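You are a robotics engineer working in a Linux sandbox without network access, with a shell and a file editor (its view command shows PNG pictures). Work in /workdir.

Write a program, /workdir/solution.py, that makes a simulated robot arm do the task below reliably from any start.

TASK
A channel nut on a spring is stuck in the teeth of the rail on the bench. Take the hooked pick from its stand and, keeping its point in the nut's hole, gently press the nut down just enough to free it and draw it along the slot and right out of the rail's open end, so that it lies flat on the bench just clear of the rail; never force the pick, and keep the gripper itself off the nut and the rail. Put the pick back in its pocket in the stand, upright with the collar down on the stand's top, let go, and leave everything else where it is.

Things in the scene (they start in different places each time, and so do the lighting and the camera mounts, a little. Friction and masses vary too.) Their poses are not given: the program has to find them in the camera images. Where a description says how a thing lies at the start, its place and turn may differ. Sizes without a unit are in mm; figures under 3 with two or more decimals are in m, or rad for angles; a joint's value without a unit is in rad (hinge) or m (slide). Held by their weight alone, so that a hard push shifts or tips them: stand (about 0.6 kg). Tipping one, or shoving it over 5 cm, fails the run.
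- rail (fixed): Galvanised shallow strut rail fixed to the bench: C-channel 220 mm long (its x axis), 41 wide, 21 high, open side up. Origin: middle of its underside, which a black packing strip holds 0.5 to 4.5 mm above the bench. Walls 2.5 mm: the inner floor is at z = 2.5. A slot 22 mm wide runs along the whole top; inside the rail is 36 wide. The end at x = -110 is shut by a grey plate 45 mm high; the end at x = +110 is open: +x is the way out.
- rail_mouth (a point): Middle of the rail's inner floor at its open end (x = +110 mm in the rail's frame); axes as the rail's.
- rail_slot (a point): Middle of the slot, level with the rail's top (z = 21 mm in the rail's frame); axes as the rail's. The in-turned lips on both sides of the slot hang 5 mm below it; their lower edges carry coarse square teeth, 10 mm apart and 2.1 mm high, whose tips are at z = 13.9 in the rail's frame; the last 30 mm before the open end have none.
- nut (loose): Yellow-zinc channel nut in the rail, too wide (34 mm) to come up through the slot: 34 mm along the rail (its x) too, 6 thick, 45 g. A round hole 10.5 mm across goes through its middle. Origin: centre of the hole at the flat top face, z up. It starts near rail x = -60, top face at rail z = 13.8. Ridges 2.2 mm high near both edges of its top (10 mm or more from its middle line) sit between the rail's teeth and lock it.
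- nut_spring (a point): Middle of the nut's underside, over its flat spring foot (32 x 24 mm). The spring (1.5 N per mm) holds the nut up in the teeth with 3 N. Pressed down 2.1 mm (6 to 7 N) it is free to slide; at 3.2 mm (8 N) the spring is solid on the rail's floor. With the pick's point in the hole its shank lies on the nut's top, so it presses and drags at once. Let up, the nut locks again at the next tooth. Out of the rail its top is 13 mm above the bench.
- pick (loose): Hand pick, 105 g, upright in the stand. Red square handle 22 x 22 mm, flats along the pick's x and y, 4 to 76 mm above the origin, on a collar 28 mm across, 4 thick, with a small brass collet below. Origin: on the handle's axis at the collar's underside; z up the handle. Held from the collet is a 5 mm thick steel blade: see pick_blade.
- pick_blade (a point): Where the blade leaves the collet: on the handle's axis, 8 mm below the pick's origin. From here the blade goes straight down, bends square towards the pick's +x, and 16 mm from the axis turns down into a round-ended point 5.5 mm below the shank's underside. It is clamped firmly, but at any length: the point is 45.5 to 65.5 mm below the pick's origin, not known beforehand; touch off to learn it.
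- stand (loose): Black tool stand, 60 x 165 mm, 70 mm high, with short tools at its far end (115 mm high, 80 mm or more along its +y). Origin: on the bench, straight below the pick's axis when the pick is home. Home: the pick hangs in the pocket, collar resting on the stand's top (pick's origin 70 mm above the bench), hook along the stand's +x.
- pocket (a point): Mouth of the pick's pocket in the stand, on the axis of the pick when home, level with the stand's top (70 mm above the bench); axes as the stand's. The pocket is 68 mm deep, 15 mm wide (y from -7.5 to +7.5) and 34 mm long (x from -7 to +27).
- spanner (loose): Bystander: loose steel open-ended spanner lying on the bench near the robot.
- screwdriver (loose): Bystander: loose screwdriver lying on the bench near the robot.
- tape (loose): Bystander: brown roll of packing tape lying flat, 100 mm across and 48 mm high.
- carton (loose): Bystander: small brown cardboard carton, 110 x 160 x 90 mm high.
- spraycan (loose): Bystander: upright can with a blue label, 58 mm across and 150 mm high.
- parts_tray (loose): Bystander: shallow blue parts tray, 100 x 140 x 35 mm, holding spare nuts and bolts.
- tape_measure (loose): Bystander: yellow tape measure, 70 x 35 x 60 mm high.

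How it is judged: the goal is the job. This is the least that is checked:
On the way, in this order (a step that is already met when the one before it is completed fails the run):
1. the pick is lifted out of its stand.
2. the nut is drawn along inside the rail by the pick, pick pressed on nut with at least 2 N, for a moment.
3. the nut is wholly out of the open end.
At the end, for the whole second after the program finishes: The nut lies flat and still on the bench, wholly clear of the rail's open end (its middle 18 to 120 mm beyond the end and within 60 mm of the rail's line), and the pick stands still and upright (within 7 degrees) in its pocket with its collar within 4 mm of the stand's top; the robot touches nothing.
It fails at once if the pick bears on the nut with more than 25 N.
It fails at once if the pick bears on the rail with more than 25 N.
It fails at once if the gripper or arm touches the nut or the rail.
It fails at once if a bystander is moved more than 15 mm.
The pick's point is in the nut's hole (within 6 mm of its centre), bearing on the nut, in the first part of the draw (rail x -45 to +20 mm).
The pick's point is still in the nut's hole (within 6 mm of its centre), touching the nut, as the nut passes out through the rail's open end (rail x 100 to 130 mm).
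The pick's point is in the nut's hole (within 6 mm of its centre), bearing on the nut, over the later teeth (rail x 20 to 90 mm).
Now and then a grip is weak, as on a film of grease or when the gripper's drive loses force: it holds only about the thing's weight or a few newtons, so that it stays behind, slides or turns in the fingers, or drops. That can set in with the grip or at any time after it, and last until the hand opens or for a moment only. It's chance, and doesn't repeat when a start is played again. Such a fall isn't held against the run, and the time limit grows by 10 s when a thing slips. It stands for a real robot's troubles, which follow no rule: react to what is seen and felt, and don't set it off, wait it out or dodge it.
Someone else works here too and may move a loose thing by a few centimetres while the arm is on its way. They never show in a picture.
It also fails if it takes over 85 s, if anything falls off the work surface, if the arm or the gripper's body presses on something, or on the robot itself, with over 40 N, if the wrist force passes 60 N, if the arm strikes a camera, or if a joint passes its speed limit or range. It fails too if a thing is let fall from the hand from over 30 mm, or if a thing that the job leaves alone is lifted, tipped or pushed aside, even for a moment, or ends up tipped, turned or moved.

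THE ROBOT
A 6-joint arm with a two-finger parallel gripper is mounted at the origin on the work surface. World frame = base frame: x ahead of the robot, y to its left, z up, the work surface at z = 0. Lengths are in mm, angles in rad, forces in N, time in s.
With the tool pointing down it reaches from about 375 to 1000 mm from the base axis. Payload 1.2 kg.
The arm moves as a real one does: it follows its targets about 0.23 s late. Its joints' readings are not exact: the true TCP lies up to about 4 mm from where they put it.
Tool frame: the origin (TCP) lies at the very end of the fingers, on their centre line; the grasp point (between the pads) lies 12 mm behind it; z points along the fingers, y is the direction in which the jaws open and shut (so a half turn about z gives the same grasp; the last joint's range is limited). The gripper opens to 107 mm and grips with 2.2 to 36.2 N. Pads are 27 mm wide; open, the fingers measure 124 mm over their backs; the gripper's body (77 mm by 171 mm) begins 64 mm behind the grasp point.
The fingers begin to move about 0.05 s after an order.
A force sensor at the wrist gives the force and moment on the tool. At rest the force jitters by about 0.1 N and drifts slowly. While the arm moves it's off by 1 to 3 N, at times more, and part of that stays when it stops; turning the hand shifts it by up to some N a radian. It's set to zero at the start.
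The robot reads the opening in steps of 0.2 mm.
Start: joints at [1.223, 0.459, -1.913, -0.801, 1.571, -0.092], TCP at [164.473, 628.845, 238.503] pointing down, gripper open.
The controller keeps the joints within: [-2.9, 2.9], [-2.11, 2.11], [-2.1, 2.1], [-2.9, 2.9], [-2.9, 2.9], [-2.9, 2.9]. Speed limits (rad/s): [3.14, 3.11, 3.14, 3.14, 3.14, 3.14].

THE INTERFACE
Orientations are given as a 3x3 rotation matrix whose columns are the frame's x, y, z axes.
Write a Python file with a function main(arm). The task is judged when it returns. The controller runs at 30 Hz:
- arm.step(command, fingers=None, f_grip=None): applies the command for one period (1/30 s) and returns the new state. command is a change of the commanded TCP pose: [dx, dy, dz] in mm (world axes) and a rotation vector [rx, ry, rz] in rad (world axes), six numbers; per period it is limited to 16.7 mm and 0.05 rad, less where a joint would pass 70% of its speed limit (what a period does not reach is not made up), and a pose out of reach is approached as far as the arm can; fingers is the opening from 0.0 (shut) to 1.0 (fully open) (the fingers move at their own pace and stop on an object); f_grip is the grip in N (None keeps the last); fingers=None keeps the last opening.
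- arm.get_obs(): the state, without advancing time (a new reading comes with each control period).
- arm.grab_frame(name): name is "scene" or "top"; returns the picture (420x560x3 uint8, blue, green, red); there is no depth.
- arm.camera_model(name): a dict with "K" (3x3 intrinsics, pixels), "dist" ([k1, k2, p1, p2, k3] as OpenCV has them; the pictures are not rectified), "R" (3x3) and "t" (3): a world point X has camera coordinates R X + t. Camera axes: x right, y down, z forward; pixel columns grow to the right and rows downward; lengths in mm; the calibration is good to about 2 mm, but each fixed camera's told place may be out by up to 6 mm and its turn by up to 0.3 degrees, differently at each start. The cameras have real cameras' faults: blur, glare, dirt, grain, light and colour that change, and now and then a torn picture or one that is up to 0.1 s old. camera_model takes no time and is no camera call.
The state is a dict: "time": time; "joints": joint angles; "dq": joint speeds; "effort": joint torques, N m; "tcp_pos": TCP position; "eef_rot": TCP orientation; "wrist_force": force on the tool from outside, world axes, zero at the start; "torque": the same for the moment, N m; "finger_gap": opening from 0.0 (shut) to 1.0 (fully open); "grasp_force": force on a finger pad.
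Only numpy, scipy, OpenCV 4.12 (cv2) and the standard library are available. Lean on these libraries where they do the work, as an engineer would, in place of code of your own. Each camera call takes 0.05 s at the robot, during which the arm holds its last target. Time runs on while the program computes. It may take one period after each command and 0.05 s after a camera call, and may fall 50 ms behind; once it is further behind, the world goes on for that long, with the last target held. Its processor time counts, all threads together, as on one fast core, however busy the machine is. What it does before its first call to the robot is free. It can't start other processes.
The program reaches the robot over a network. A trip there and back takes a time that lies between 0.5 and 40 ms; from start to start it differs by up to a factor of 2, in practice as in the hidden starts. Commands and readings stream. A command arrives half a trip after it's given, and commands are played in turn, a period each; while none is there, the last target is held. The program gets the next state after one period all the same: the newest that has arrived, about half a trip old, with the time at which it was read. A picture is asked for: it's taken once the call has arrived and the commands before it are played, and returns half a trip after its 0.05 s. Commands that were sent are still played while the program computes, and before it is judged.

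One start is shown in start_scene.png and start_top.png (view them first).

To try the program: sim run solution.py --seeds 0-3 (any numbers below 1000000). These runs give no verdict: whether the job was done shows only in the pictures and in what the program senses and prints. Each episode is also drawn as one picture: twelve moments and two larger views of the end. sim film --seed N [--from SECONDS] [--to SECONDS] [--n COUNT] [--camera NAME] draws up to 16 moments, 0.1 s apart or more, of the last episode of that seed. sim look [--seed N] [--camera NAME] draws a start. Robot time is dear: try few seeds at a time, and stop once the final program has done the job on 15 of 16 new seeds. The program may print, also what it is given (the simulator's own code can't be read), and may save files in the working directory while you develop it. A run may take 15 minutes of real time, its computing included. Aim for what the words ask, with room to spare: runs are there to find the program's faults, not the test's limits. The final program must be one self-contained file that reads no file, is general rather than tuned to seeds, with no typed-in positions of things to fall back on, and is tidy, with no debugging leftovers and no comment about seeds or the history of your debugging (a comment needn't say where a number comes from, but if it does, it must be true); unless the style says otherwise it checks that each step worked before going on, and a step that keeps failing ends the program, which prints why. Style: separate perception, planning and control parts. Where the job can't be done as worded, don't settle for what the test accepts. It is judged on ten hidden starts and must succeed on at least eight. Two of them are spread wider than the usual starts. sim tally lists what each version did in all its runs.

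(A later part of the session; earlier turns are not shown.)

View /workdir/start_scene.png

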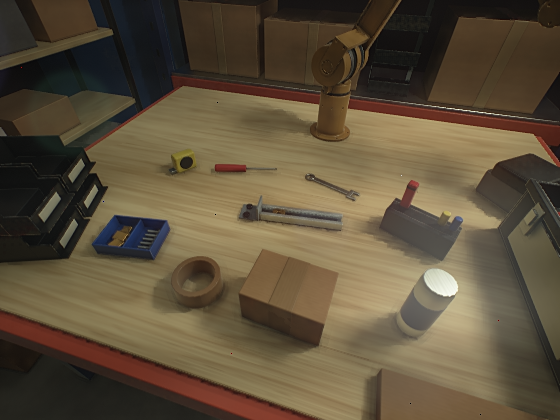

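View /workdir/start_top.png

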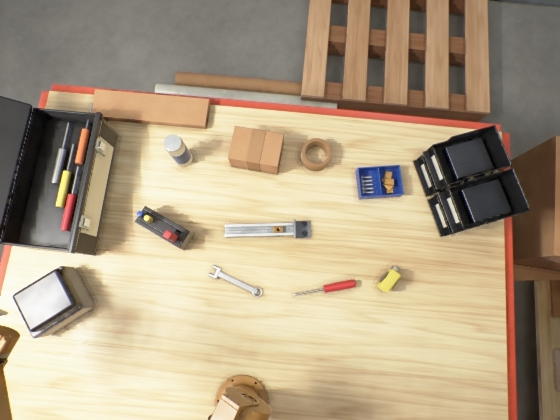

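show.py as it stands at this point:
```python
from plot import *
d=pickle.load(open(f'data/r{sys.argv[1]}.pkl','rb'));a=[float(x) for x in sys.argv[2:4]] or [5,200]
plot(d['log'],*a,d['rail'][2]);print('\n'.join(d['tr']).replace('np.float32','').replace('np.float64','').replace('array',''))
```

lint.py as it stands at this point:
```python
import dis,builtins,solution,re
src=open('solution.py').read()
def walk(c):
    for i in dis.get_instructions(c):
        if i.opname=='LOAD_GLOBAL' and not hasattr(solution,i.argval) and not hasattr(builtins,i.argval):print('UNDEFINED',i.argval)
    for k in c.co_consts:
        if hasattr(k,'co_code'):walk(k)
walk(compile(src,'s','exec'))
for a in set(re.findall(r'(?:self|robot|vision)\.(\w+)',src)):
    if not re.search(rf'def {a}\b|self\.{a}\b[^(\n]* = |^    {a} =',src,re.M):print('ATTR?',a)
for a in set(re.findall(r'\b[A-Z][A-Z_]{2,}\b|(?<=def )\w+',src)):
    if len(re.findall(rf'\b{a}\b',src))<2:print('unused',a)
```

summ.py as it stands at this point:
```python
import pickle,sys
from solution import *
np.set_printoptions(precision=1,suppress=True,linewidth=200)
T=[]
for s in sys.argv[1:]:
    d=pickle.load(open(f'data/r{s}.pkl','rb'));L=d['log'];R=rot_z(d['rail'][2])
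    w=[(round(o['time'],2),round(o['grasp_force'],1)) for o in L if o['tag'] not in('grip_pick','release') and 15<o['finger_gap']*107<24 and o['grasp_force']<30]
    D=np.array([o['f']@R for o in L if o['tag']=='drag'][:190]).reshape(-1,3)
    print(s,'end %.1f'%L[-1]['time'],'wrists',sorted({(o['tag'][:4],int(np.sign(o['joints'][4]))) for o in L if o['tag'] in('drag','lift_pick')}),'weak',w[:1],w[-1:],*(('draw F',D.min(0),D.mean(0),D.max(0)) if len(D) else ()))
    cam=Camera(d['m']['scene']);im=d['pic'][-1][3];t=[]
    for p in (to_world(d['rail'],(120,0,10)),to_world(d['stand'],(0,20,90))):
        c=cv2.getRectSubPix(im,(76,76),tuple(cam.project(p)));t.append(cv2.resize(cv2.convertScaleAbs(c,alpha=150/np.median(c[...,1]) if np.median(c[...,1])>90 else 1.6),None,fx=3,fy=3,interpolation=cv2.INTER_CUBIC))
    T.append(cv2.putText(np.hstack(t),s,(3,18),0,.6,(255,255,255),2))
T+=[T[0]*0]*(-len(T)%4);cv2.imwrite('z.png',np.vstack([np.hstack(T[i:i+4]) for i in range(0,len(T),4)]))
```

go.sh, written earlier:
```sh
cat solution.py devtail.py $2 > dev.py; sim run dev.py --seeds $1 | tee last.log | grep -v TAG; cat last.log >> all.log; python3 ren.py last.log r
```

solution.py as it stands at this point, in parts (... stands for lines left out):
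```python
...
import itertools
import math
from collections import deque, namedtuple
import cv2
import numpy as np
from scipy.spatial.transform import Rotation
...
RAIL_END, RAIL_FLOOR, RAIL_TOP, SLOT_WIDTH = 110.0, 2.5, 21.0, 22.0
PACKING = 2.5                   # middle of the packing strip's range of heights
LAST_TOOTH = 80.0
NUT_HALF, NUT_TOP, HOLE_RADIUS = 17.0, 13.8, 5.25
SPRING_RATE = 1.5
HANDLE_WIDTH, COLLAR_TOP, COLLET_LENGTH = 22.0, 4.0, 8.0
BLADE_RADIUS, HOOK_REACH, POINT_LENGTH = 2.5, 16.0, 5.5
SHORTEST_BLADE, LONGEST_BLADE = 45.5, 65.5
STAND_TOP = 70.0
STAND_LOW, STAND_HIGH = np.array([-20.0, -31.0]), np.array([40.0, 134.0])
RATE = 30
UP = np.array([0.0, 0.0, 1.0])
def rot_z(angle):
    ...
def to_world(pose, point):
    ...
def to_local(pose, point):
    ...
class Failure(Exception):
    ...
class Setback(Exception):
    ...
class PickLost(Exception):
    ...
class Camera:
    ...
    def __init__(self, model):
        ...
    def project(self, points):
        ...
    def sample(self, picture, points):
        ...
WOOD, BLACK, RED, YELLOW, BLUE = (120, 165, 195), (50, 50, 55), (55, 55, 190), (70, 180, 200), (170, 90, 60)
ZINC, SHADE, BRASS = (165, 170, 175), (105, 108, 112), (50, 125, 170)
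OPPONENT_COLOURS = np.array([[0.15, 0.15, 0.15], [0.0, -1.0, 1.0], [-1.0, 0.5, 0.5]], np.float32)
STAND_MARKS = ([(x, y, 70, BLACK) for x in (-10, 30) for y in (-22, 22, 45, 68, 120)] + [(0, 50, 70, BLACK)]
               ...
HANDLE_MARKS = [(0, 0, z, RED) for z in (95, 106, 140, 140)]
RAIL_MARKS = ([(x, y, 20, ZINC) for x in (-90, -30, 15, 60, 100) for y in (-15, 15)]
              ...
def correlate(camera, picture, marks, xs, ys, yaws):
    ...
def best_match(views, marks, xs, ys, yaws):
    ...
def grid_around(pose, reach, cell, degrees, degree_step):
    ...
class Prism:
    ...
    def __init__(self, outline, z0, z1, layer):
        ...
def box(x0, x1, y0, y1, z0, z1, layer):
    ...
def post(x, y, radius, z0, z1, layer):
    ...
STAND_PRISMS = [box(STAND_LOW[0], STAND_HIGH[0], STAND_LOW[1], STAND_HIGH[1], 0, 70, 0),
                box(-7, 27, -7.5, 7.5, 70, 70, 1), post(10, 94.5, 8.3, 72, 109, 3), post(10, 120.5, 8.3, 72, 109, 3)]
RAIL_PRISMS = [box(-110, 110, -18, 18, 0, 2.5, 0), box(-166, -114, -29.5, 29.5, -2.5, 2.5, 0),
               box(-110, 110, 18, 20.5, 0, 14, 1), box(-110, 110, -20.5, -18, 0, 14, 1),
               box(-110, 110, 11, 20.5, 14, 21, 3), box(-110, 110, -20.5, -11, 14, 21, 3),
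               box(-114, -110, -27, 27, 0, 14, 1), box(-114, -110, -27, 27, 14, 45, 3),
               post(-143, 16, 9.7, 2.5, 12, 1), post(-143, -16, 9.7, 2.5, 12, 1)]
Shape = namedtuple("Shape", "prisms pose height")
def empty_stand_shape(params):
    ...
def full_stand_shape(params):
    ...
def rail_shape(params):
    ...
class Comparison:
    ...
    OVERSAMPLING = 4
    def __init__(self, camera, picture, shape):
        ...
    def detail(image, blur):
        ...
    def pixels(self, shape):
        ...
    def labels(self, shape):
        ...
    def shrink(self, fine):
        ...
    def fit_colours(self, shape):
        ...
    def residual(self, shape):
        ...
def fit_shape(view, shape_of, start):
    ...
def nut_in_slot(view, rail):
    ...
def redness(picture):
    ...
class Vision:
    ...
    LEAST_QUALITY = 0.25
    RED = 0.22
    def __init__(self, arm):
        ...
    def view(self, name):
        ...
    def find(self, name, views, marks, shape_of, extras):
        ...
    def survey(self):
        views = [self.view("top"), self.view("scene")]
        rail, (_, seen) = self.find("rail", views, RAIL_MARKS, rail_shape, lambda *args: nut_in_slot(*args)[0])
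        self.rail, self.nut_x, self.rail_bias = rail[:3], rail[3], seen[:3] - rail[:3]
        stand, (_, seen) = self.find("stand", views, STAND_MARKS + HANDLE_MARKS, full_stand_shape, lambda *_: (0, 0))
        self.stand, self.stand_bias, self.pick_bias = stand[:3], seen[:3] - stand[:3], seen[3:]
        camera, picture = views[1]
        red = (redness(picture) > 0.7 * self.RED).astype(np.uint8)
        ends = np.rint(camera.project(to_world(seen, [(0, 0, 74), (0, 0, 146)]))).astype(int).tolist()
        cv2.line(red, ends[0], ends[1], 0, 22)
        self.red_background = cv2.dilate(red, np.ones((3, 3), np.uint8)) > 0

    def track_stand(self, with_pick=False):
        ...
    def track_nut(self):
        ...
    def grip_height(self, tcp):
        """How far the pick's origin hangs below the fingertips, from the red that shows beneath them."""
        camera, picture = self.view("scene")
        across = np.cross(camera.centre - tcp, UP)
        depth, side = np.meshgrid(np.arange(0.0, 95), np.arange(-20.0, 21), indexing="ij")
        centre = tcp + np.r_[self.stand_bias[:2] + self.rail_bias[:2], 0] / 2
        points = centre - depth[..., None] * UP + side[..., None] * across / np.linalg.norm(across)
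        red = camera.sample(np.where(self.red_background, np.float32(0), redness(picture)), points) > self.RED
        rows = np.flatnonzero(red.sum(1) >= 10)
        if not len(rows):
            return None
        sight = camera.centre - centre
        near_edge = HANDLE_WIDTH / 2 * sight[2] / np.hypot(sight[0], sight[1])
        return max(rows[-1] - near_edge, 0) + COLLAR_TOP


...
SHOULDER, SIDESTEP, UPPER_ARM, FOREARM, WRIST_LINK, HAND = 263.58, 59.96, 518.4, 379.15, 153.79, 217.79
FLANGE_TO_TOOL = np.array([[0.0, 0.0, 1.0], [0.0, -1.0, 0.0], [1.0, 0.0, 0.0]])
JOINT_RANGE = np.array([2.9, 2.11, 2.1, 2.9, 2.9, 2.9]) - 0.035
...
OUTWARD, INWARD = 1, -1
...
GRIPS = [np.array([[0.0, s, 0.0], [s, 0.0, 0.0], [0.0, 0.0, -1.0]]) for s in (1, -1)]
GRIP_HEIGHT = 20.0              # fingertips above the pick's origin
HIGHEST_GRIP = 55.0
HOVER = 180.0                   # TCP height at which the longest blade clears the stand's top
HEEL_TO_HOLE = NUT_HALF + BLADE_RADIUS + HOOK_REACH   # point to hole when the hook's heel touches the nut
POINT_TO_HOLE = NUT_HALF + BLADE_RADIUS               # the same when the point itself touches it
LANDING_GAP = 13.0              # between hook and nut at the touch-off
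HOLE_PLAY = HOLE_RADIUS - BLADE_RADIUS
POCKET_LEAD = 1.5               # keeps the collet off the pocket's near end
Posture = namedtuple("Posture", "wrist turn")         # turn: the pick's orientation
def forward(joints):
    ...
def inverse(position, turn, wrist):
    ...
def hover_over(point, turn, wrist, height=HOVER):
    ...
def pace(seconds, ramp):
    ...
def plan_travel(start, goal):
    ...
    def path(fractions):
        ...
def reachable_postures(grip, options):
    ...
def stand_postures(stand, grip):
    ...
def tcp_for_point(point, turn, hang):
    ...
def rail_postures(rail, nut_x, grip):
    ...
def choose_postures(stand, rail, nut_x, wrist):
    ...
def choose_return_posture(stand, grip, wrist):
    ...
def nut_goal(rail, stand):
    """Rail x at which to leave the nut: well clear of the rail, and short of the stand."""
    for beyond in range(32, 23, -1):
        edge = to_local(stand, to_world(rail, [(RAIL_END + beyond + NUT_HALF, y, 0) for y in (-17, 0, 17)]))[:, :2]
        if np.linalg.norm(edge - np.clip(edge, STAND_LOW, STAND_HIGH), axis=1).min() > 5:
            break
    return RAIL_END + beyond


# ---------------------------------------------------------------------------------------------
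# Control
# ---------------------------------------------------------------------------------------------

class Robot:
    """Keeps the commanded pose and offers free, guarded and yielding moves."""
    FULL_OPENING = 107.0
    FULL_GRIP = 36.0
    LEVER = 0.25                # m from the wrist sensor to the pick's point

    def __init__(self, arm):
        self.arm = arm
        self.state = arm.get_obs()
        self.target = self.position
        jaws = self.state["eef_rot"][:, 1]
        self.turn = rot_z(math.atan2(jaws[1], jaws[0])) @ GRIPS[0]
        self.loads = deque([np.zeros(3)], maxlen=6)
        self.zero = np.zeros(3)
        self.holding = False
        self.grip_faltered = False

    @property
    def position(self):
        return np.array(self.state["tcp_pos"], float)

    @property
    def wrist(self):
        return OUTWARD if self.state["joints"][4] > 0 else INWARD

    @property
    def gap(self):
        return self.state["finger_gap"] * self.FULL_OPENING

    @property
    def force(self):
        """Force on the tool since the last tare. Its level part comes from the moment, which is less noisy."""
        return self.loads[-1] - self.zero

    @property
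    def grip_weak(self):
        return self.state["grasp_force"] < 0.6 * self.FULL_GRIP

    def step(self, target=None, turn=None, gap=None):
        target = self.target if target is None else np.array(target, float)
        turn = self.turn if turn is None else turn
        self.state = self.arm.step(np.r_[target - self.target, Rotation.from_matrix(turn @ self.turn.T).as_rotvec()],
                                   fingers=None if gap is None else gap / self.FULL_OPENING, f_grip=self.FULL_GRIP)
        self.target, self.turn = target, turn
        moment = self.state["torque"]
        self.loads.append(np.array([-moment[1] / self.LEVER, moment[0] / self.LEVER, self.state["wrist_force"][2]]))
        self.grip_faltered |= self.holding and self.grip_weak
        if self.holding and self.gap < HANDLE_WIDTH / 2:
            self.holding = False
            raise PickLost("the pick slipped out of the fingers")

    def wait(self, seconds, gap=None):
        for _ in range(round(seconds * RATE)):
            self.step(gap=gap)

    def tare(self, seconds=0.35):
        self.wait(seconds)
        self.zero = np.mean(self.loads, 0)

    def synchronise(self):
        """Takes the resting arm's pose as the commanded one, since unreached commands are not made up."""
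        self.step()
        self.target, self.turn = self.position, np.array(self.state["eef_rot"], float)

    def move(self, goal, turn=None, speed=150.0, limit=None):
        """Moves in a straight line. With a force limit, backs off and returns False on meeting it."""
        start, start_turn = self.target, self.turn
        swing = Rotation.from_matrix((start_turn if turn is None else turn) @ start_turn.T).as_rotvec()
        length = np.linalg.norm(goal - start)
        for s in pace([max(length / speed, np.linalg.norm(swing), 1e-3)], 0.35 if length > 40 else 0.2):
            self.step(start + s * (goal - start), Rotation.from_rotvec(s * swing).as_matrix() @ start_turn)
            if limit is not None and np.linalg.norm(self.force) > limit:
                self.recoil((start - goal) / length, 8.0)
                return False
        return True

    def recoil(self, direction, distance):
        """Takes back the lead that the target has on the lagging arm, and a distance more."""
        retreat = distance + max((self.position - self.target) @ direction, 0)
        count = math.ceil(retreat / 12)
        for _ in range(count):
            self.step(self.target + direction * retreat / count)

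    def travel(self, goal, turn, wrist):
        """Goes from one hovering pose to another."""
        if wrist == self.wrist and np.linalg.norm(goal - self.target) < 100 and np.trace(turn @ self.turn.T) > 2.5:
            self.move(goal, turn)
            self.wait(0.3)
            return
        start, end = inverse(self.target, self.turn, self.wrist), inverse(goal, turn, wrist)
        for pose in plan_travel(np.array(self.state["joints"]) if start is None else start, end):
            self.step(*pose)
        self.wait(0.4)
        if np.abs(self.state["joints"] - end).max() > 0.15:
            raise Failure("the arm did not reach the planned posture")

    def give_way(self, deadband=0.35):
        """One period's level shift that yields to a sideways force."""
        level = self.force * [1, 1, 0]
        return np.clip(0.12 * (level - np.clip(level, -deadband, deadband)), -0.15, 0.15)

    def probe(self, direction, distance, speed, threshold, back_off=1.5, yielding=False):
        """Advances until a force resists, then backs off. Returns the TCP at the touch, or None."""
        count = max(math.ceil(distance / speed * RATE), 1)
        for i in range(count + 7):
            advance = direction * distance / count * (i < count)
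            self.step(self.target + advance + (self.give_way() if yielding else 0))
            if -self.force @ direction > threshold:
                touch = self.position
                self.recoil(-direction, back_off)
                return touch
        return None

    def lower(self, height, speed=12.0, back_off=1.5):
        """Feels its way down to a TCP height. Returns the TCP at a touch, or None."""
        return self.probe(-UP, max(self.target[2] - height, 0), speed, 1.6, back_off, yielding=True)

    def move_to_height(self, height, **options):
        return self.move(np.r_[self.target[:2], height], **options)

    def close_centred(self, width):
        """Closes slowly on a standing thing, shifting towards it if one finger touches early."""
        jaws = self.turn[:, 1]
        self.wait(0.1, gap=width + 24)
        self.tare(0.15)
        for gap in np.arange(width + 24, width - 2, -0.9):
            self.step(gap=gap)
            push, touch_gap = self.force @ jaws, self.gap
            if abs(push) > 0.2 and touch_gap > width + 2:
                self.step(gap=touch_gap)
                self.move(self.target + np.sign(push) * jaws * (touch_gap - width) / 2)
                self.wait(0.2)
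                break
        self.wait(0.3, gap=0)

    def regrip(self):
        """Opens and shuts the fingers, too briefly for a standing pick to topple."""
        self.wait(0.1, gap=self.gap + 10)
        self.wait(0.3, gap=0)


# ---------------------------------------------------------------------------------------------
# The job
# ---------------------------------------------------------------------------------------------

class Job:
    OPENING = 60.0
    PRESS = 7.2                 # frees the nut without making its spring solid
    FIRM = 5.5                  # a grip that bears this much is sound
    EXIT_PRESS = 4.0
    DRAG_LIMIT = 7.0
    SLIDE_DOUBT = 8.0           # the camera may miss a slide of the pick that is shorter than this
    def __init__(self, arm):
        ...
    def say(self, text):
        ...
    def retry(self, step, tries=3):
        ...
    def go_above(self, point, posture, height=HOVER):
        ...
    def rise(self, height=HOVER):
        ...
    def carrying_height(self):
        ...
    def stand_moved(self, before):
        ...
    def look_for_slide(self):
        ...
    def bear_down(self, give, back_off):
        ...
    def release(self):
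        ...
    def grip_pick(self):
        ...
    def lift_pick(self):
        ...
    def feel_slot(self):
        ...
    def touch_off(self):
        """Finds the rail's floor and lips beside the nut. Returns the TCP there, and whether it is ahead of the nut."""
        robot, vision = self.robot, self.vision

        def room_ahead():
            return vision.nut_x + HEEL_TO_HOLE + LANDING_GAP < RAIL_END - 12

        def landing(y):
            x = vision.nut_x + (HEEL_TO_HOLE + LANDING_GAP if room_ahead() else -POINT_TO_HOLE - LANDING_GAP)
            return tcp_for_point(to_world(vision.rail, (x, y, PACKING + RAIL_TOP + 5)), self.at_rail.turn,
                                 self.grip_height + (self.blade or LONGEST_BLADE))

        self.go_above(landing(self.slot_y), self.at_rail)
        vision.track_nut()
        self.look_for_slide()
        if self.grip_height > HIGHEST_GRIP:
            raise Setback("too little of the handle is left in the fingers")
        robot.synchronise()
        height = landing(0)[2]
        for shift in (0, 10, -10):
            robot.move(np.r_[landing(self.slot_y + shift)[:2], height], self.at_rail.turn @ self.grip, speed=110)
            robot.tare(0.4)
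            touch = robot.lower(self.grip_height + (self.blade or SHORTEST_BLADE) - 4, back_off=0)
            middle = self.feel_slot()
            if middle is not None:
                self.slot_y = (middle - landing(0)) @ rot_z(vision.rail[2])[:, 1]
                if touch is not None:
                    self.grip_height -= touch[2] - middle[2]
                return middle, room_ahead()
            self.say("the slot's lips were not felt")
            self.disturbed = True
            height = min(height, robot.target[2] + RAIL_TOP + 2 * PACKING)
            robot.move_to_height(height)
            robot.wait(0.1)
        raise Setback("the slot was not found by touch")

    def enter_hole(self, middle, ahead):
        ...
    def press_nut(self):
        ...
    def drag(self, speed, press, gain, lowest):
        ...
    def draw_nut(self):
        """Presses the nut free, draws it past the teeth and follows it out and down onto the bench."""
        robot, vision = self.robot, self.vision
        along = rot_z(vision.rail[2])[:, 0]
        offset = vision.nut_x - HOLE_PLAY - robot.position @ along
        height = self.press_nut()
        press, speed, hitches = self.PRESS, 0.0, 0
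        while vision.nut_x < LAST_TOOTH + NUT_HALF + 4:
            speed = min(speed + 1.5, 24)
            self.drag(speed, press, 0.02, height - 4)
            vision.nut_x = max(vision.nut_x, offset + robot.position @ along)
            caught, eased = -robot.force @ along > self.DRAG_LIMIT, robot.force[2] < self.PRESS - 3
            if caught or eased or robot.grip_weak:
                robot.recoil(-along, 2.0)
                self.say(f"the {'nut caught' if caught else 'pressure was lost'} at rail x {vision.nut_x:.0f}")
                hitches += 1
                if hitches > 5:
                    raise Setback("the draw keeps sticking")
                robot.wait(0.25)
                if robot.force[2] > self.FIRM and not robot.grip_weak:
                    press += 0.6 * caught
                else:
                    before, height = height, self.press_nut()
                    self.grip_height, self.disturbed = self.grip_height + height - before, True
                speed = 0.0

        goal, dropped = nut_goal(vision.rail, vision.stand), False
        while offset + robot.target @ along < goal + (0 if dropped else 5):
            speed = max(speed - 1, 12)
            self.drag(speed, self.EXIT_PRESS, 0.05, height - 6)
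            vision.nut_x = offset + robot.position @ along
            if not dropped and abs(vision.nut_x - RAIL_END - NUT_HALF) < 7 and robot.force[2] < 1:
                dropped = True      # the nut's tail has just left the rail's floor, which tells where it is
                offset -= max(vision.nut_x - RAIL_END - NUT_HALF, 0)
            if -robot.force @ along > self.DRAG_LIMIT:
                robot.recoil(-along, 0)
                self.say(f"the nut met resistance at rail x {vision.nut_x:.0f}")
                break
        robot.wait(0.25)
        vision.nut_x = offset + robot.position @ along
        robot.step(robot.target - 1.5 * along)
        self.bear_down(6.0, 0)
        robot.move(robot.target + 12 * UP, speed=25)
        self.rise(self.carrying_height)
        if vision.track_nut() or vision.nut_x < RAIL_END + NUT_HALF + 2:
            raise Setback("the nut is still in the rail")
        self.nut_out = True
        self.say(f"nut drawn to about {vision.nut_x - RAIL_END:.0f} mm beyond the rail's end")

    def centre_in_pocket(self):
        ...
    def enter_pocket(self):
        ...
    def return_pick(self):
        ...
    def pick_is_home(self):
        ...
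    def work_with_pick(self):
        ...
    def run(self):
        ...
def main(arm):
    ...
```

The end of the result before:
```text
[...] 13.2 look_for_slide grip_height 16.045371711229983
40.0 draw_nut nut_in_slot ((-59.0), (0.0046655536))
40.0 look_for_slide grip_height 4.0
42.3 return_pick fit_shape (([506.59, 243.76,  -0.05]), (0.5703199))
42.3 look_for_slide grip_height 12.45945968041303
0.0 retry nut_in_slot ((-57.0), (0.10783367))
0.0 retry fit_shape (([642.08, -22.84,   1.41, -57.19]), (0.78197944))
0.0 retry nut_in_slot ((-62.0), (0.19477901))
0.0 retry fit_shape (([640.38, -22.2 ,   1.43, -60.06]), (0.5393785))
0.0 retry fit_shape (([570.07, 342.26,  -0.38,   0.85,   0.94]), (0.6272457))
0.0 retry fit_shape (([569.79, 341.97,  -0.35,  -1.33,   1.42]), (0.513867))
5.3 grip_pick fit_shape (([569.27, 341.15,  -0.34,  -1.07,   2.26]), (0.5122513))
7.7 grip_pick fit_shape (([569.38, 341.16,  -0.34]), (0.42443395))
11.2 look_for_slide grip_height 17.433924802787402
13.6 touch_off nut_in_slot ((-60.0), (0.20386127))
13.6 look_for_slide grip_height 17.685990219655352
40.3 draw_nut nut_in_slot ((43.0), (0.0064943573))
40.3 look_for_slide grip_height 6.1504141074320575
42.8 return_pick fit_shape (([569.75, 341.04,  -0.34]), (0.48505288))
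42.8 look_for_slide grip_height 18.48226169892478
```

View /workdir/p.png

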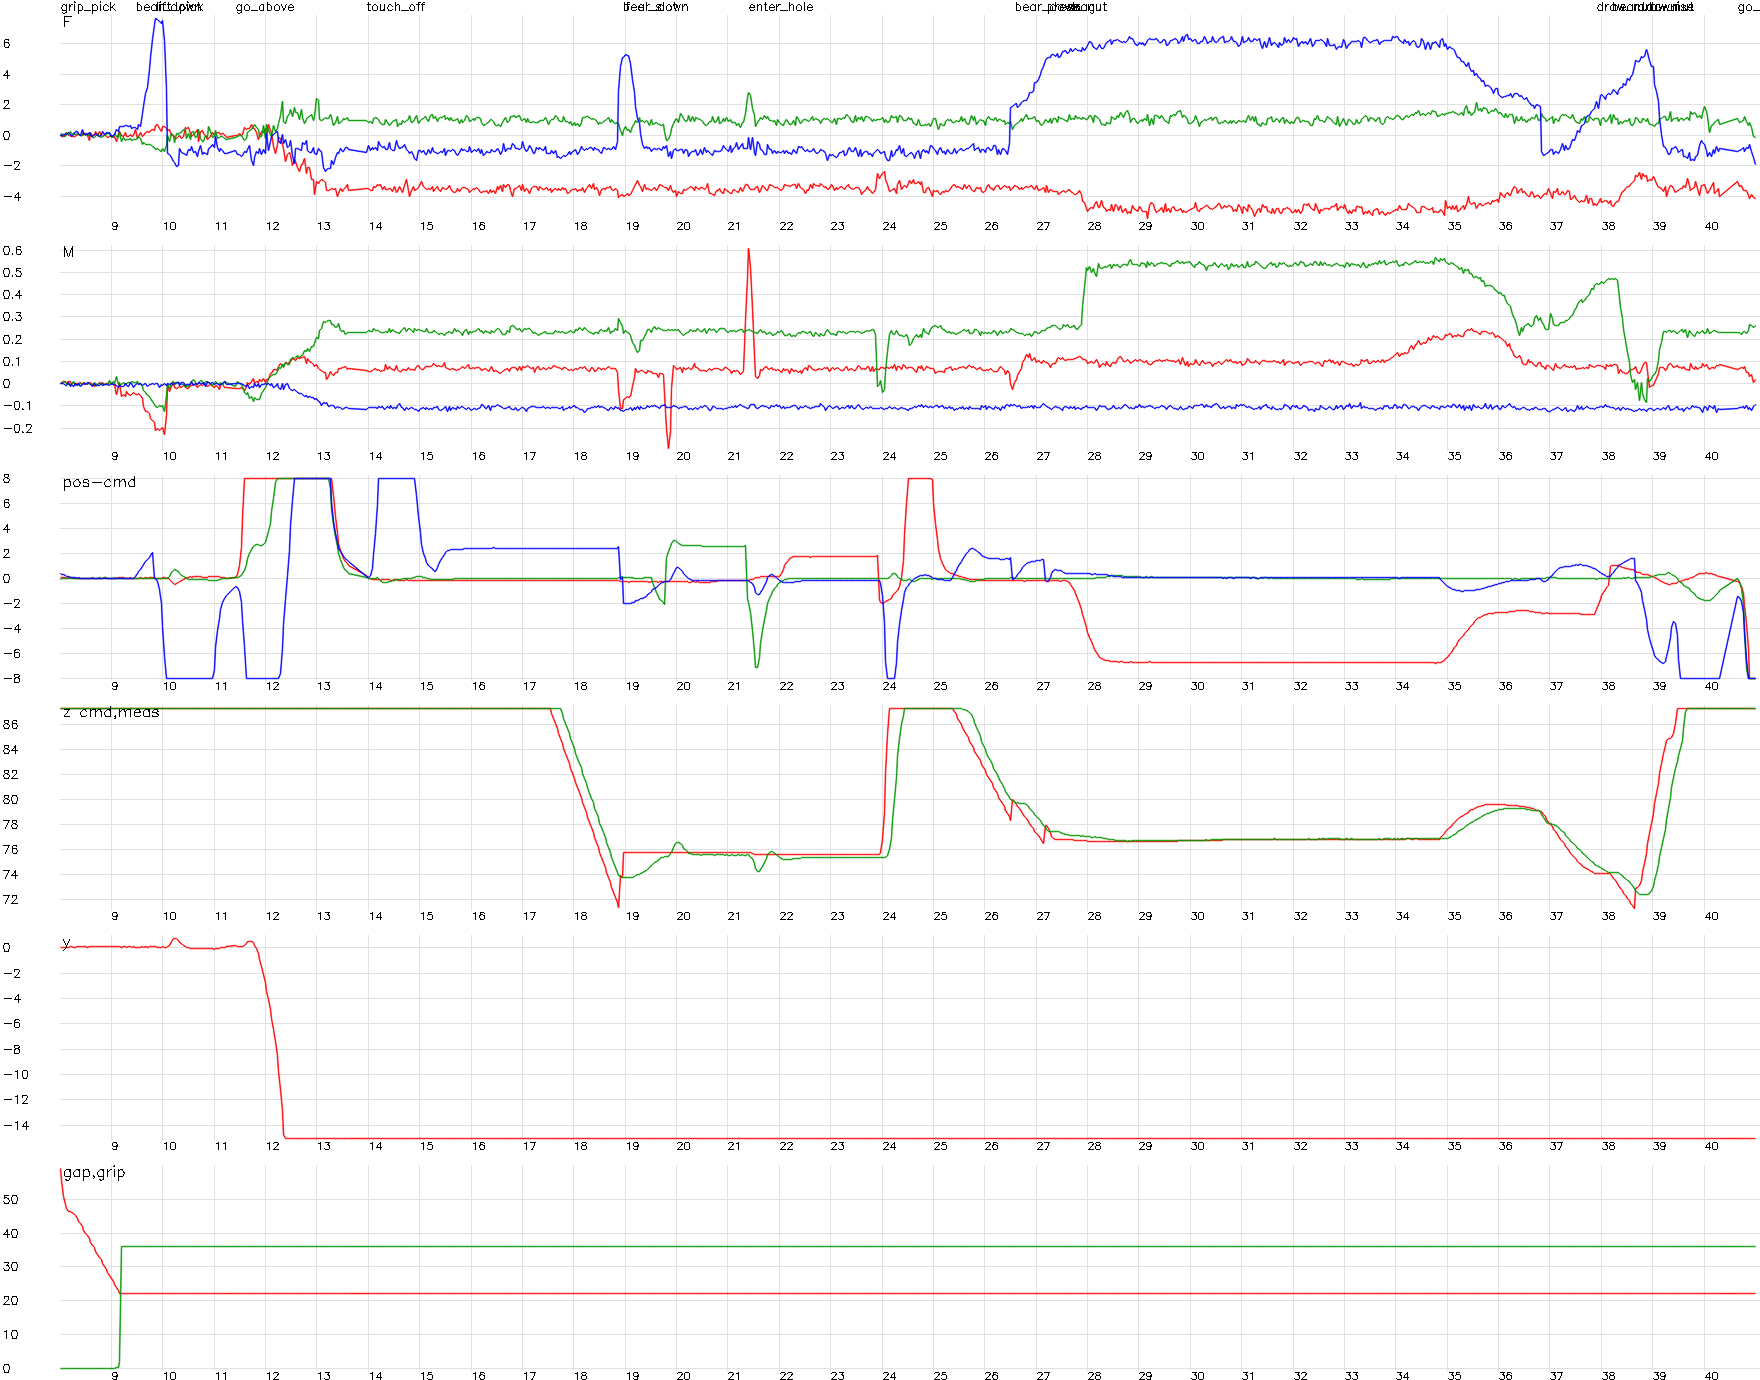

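```bash
cd /workdir; python3 - <<'E'
import pickle
from solution import *
np.set_printoptions(precision=1,suppress=True,linewidth=200)
T=[]
for s in (0,5,7,9,11):
    d=pickle.load(open(f'data/r{s}.pkl','rb'));L=[o for o in d['log'] if o['tag'] in('drag',) or s==9 and o['tag']=='draw_nut']
    print(s,[to_local(d['rail'],L[i]['tcp_pos']) for i in (0,len(L)//3,2*len(L)//3,-1)])
    cam=Camera(d['m']['scene']);t=[]
    P=[p for p in d['pic'] if p[2]=='scene']
    for o,_,_,im in (P[1],P[3],P[4]):
        c=cam.project(o['tcp_pos']-15*UP);v=cv2.resize(cv2.getRectSubPix(im,(60,90),tuple(c)),None,fx=6,fy=6,interpolation=cv2.INTER_CUBIC);v=cv2.convertScaleAbs(v,alpha=140/np.median(v[...,1]))
        g=o['finger_gap']*53.5
        for a in(-13.5,13.5):
            for b in(-g,g):cv2.circle(v,tuple(((cam.project(o['tcp_pos']+o['eef_rot']@[a,b,0])-c+[30,45])*6).astype(int).tolist()),3,(0,255,0),-1)
        t.append(v)
    T.append(np.vstack(t))
cv2.imwrite('z.png',np.hstack(T))
E
python3 show.py 11 17 40 >/dev/null
```

View /workdir/p.png

View /workdir/z.png

```text
0 [array([-74.6,  -5.9,  83.9]), array([-5. , -5.8, 83.9]), array([76.6, -6. , 83.6]), array([128.5,  -5.9,  82.9])]
5 [array([-76. ,  -7.6,  77.2]), array([-5.3, -7.5, 76.8]), array([77.1, -7.5, 76.9]), array([128.3,  -7.4,  74.8])]
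7 [array([-78. ,  -8.1,  81.7]), array([-8.2, -7.9, 81.8]), array([73.3, -8.1, 81.3]), array([126.7,  -8.1,  78.9])]
9 [array([-80.3,   0.9,  85.6]), array([-43.5,   1.2,  82.4]), array([47.4,  1.2, 82.4]), array([113.7,   0.9,  83.2])]
11 [array([-75.6,  -8.6,  75.1]), array([-4.5, -8.1, 74.7]), array([77.9, -8.2, 75. ]), array([128.8,  -8.6,  72.1])]
```

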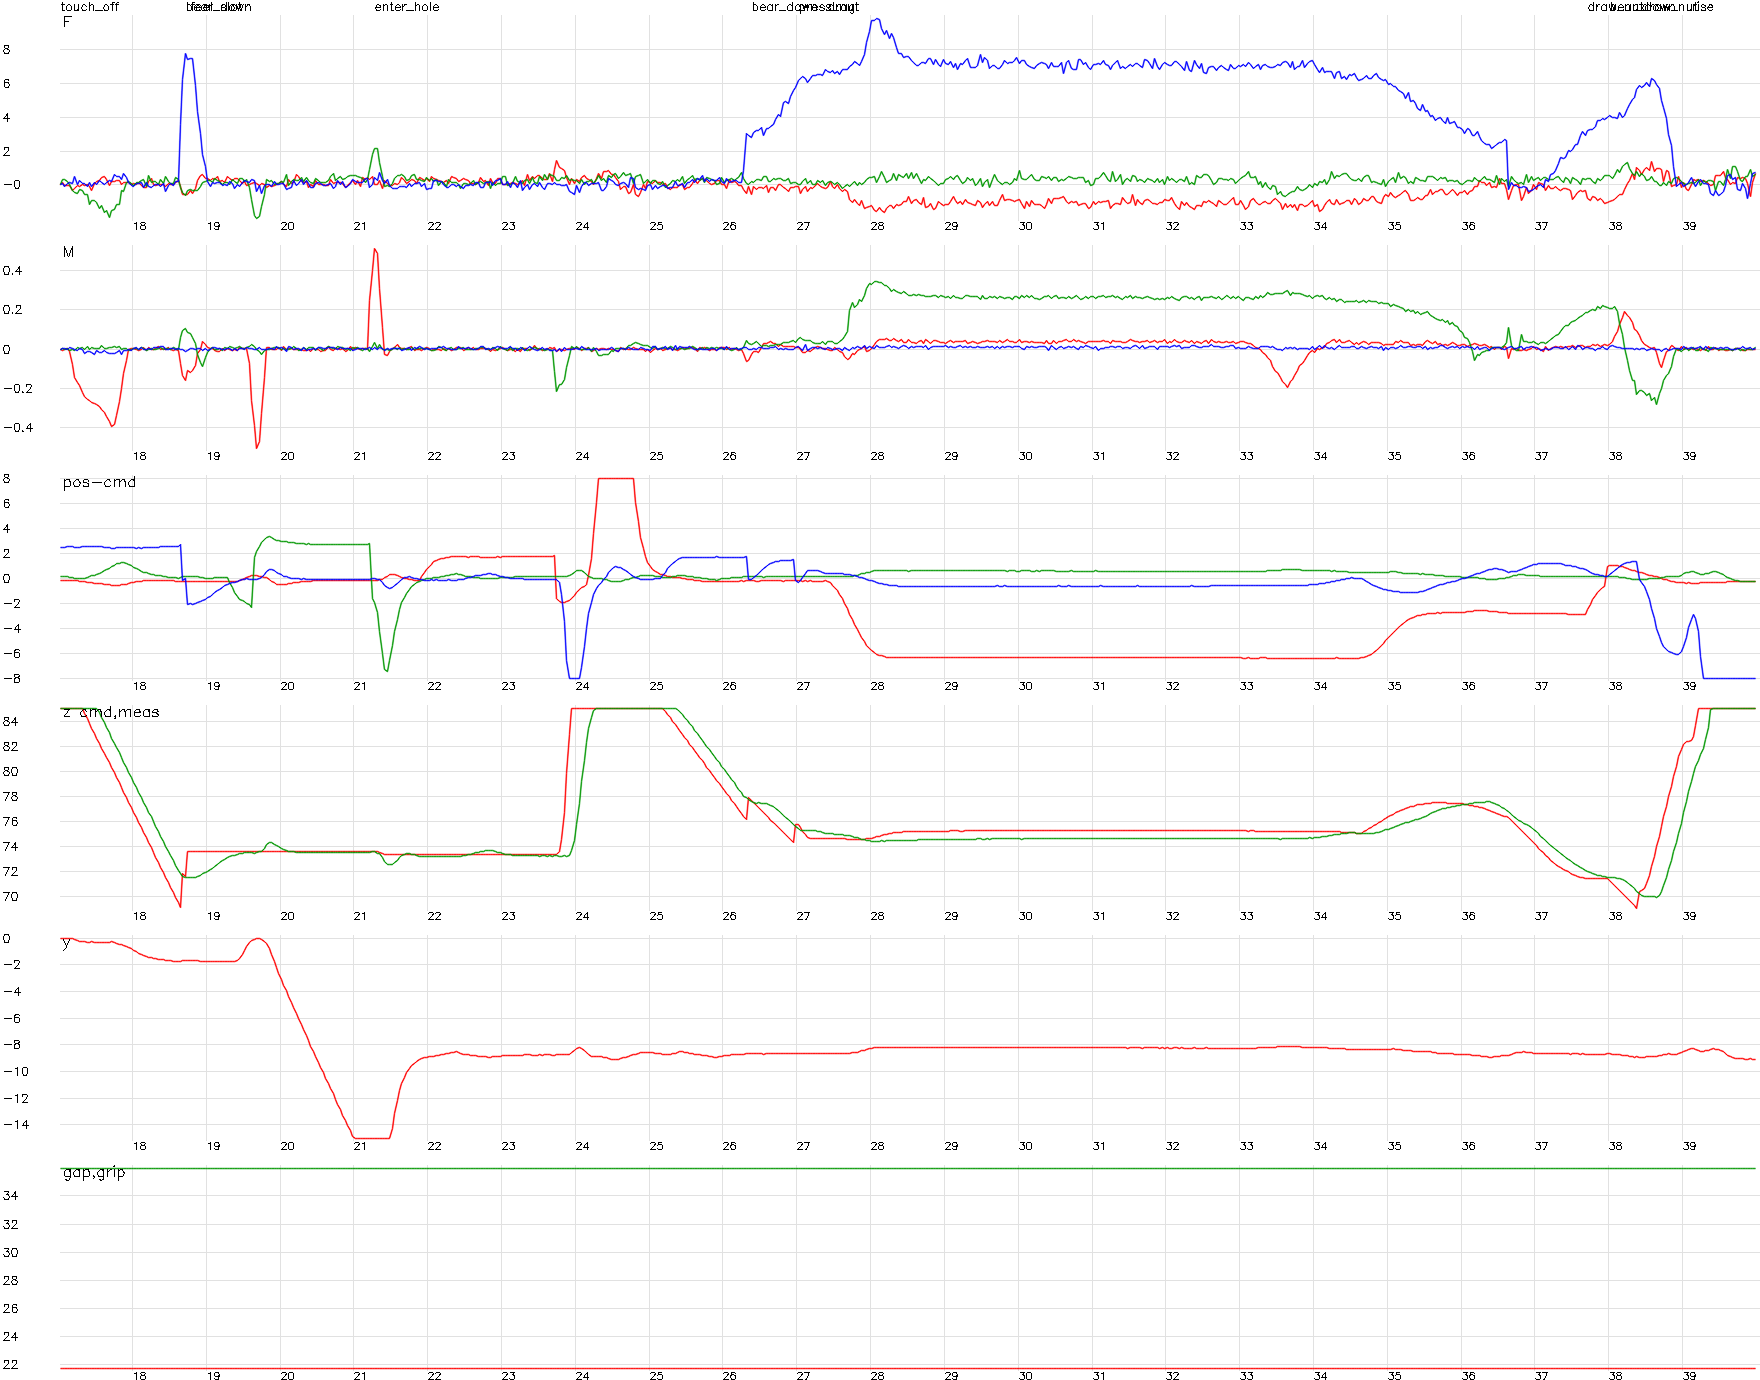

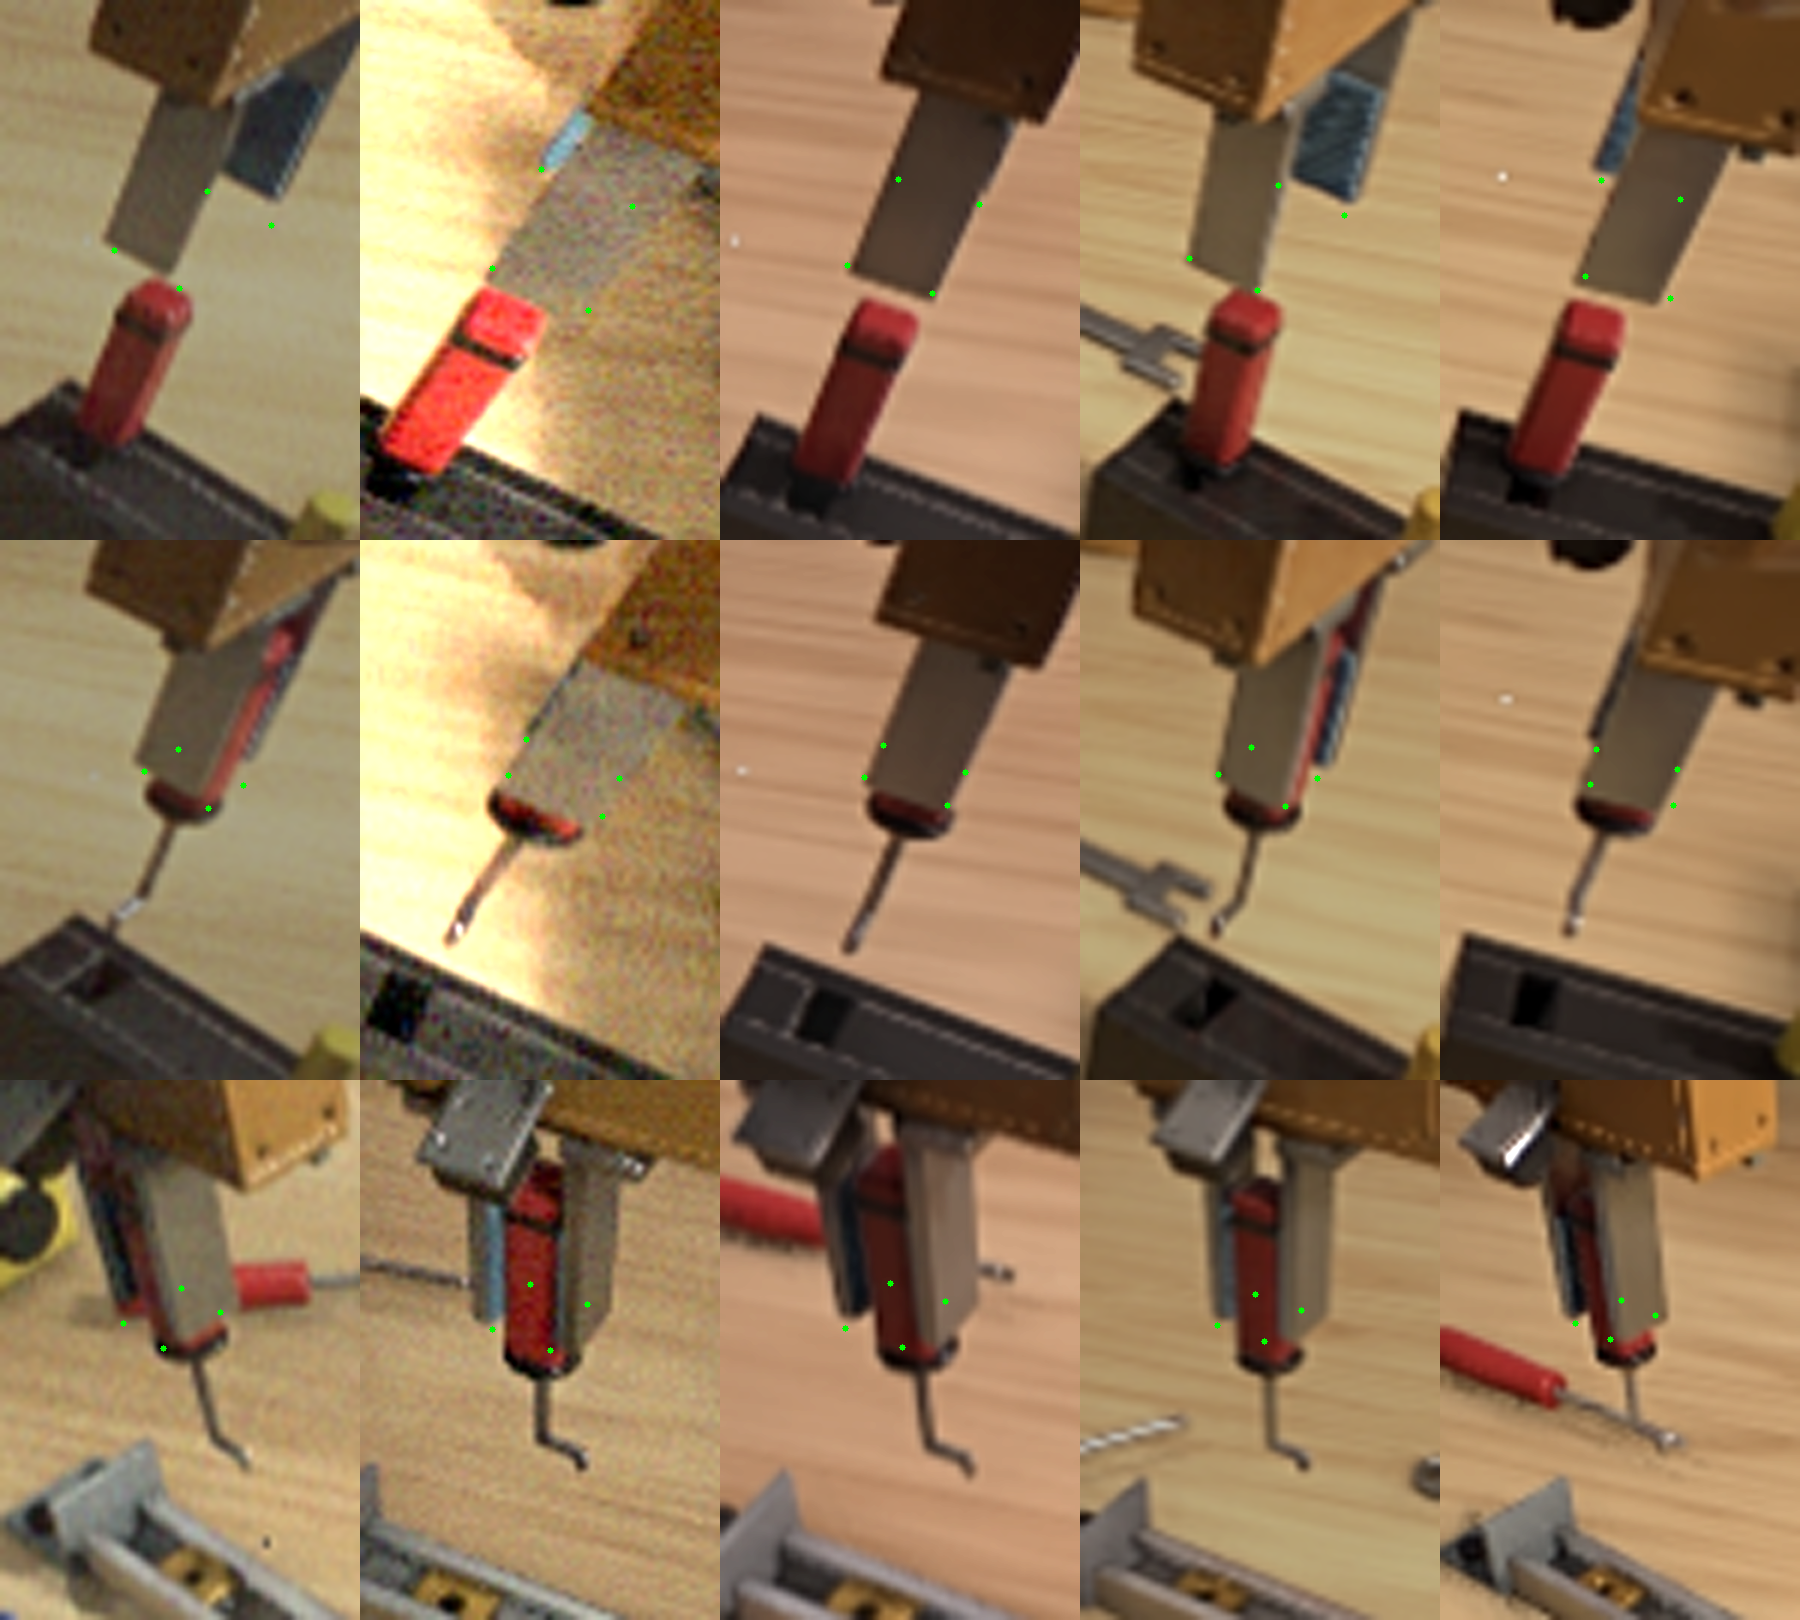

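```bash
cd /workdir; python3 - <<'E'
s=open('solution.py').read()
def rep(a,b):
    global s
    assert s.count(a)==1,(a,s.count(a));s=s.replace(a,b)
rep("PRESS = 7.2 ","PRESS = 7.1 ")
rep("speed = min(speed + 1.5, 24)\n            self.drag(speed, press, 0.02,","speed = min(speed + 0.6, 24)\n            self.drag(speed, press, 0.03,")
rep("offset -= max(vision.nut_x - RAIL_END - NUT_HALF, 0)\n","offset -= max(vision.nut_x - RAIL_END - NUT_HALF, 0)\n                robot.step(robot.target - 2.0 * UP)\n")
rep("for shift in (0, 10, -10)","for shift in (0, -11, 11)")
rep("near_edge = HANDLE_WIDTH / 2 * sight[2]","near_edge = HANDLE_WIDTH / 3 * sight[2]")
rep("""        self.stand, self.stand_bias, self.pick_bias = stand[:3], seen[:3] - stand[:3], seen[3:]
""","""        self.stand = np.r_[to_world(stand, (0, stand[4], 0))[:2], stand[2]]
        self.stand_bias, self.pick_bias = seen[:3] - self.stand, seen[3:]
""")
open('solution.py','w').write(s)
s=open('summ.py').read()
s=s.replace("'wrists',","'slot',[to_local(d['rail'],o['tcp_pos'])[1].round(1).item() for o in L if o['tag']=='drag'][:1],")
open('summ.py','w').write(s)
E
python3 lint.py | grep -v unused; bash go.sh 20-25; python3 summ.py 20 21 22 23 24 25
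```

View /workdir/z.png

```text
seed 20: ran (51.73 s, 1.29 s of it while the program computed)
  peaks (forces smoothed over 0.04 s; joint_speed as a share of its limit): {'wrist_N': 7.96, 'joint_speed': 0.57}
  printed:
     10.7 s: pick lifted
     25.5 s: point in the hole, blade about 55 mm long
     39.5 s: nut drawn to about 32 mm beyond the rail's end
     50.0 s: done: the nut is out and the pick is home
seed 21: ran (51.73 s, 1.14 s of it while the program computed)
  peaks (forces smoothed over 0.04 s; joint_speed as a share of its limit): {'wrist_N': 7.66, 'joint_speed': 0.57}
  printed:
     10.7 s: pick lifted
     26.1 s: point in the hole, blade about 54 mm long
     40.2 s: nut drawn to about 29 mm beyond the rail's end
     50.1 s: done: the nut is out and the pick is home
seed 22: ran (9.22 s, 2.04 s of it while the program computed)
  peaks (forces smoothed over 0.04 s; joint_speed as a share of its limit): {'wrist_N': 0.61, 'joint_speed': 0.56}
  printed:
      5.2 s: the pick is not in its stand
      6.2 s: the pick is not in its stand
      7.4 s: the pick is not in its stand
      7.4 s: stopped: the step 'grip_pick' keeps failing
seed 23: ran (53.3 s, 2.08 s of it while the program computed)
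  peaks (forces smoothed over 0.04 s; joint_speed as a share of its limit): {'wrist_N': 8.17, 'joint_speed': 0.57}
  printed:
     11.6 s: pick lifted
     27.2 s: point in the hole, blade about 47 mm long
     41.3 s: nut drawn to about 32 mm beyond the rail's end
     51.5 s: done: the nut is out and the pick is home
seed 24: ran (53.74 s, 1.65 s of it while the program computed)
  peaks (forces smoothed over 0.04 s; joint_speed as a share of its limit): {'wrist_N': 8.85, 'joint_speed': 0.57}
  printed:
     11.2 s: pick lifted
     27.5 s: point in the hole, blade about 56 mm long
     41.4 s: nut drawn to about 32 mm beyond the rail's end
     52.0 s: done: the nut is out and the pick is home
seed 25: ran (57.19 s, 2.11 s of it while the program computed)
  peaks (forces smoothed over 0.04 s; joint_speed as a share of its limit): {'wrist_N': 8.91, 'joint_speed': 0.56}
  printed:
      8.5 s: the stand moved under the hand
     15.0 s: pick lifted
     30.9 s: point in the hole, blade about 56 mm long
     44.9 s: nut drawn to about 32 mm beyond the rail's end
     55.2 s: done: the nut is out and the pick is home
seed 20 drawn, picture: /workdir/pics/film_26_20.png
seed 21 drawn, picture: /workdir/pics/film_26_21.png
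seed 22 drawn, picture: /workdir/pics/film_26_22.png
seed 23 drawn, picture: /workdir/pics/film_26_23.png
seed 24 drawn, picture: /workdir/pics/film_26_24.png
seed 25 drawn, picture: /workdir/pics/film_26_25.png
6 run
20 end 50.0 slot [-5.1] [('drag', -1), ('lift', -1)] weak [] [] draw F [-1.4 -0.3  6.3] [-1.   0.1  7.2] [-0.2  0.2  9.3]
21 end 50.1 slot [0.8] [('drag', -1), ('lift', -1)] weak [] [] draw F [-1.3 -0.6  6.5] [-1.1 -0.1  7.2] [-0.  -0.   7.7]
22 end 7.4 slot [] [] weak [] []
23 end 51.5 slot [-6.0] [('drag', -1), ('lift', -1)] weak [] [] draw F [-1.7 -0.1  6. ] [-1.2  0.1  7.1] [-0.   0.2 10. ]
24 end 52.0 slot [-2.0] [('drag', -1), ('lift', -1)] weak [] [] draw F [-2.  -1.3  6.6] [-1.5 -0.1  7.3] [-0.   0.1 10.2]
25 end 55.2 slot [-0.4] [('drag', -1), ('lift', -1)] weak [] [] draw F [-1.5 -0.6  6.3] [-1.1 -0.1  7.2] [ 0.  0. 10.]
```

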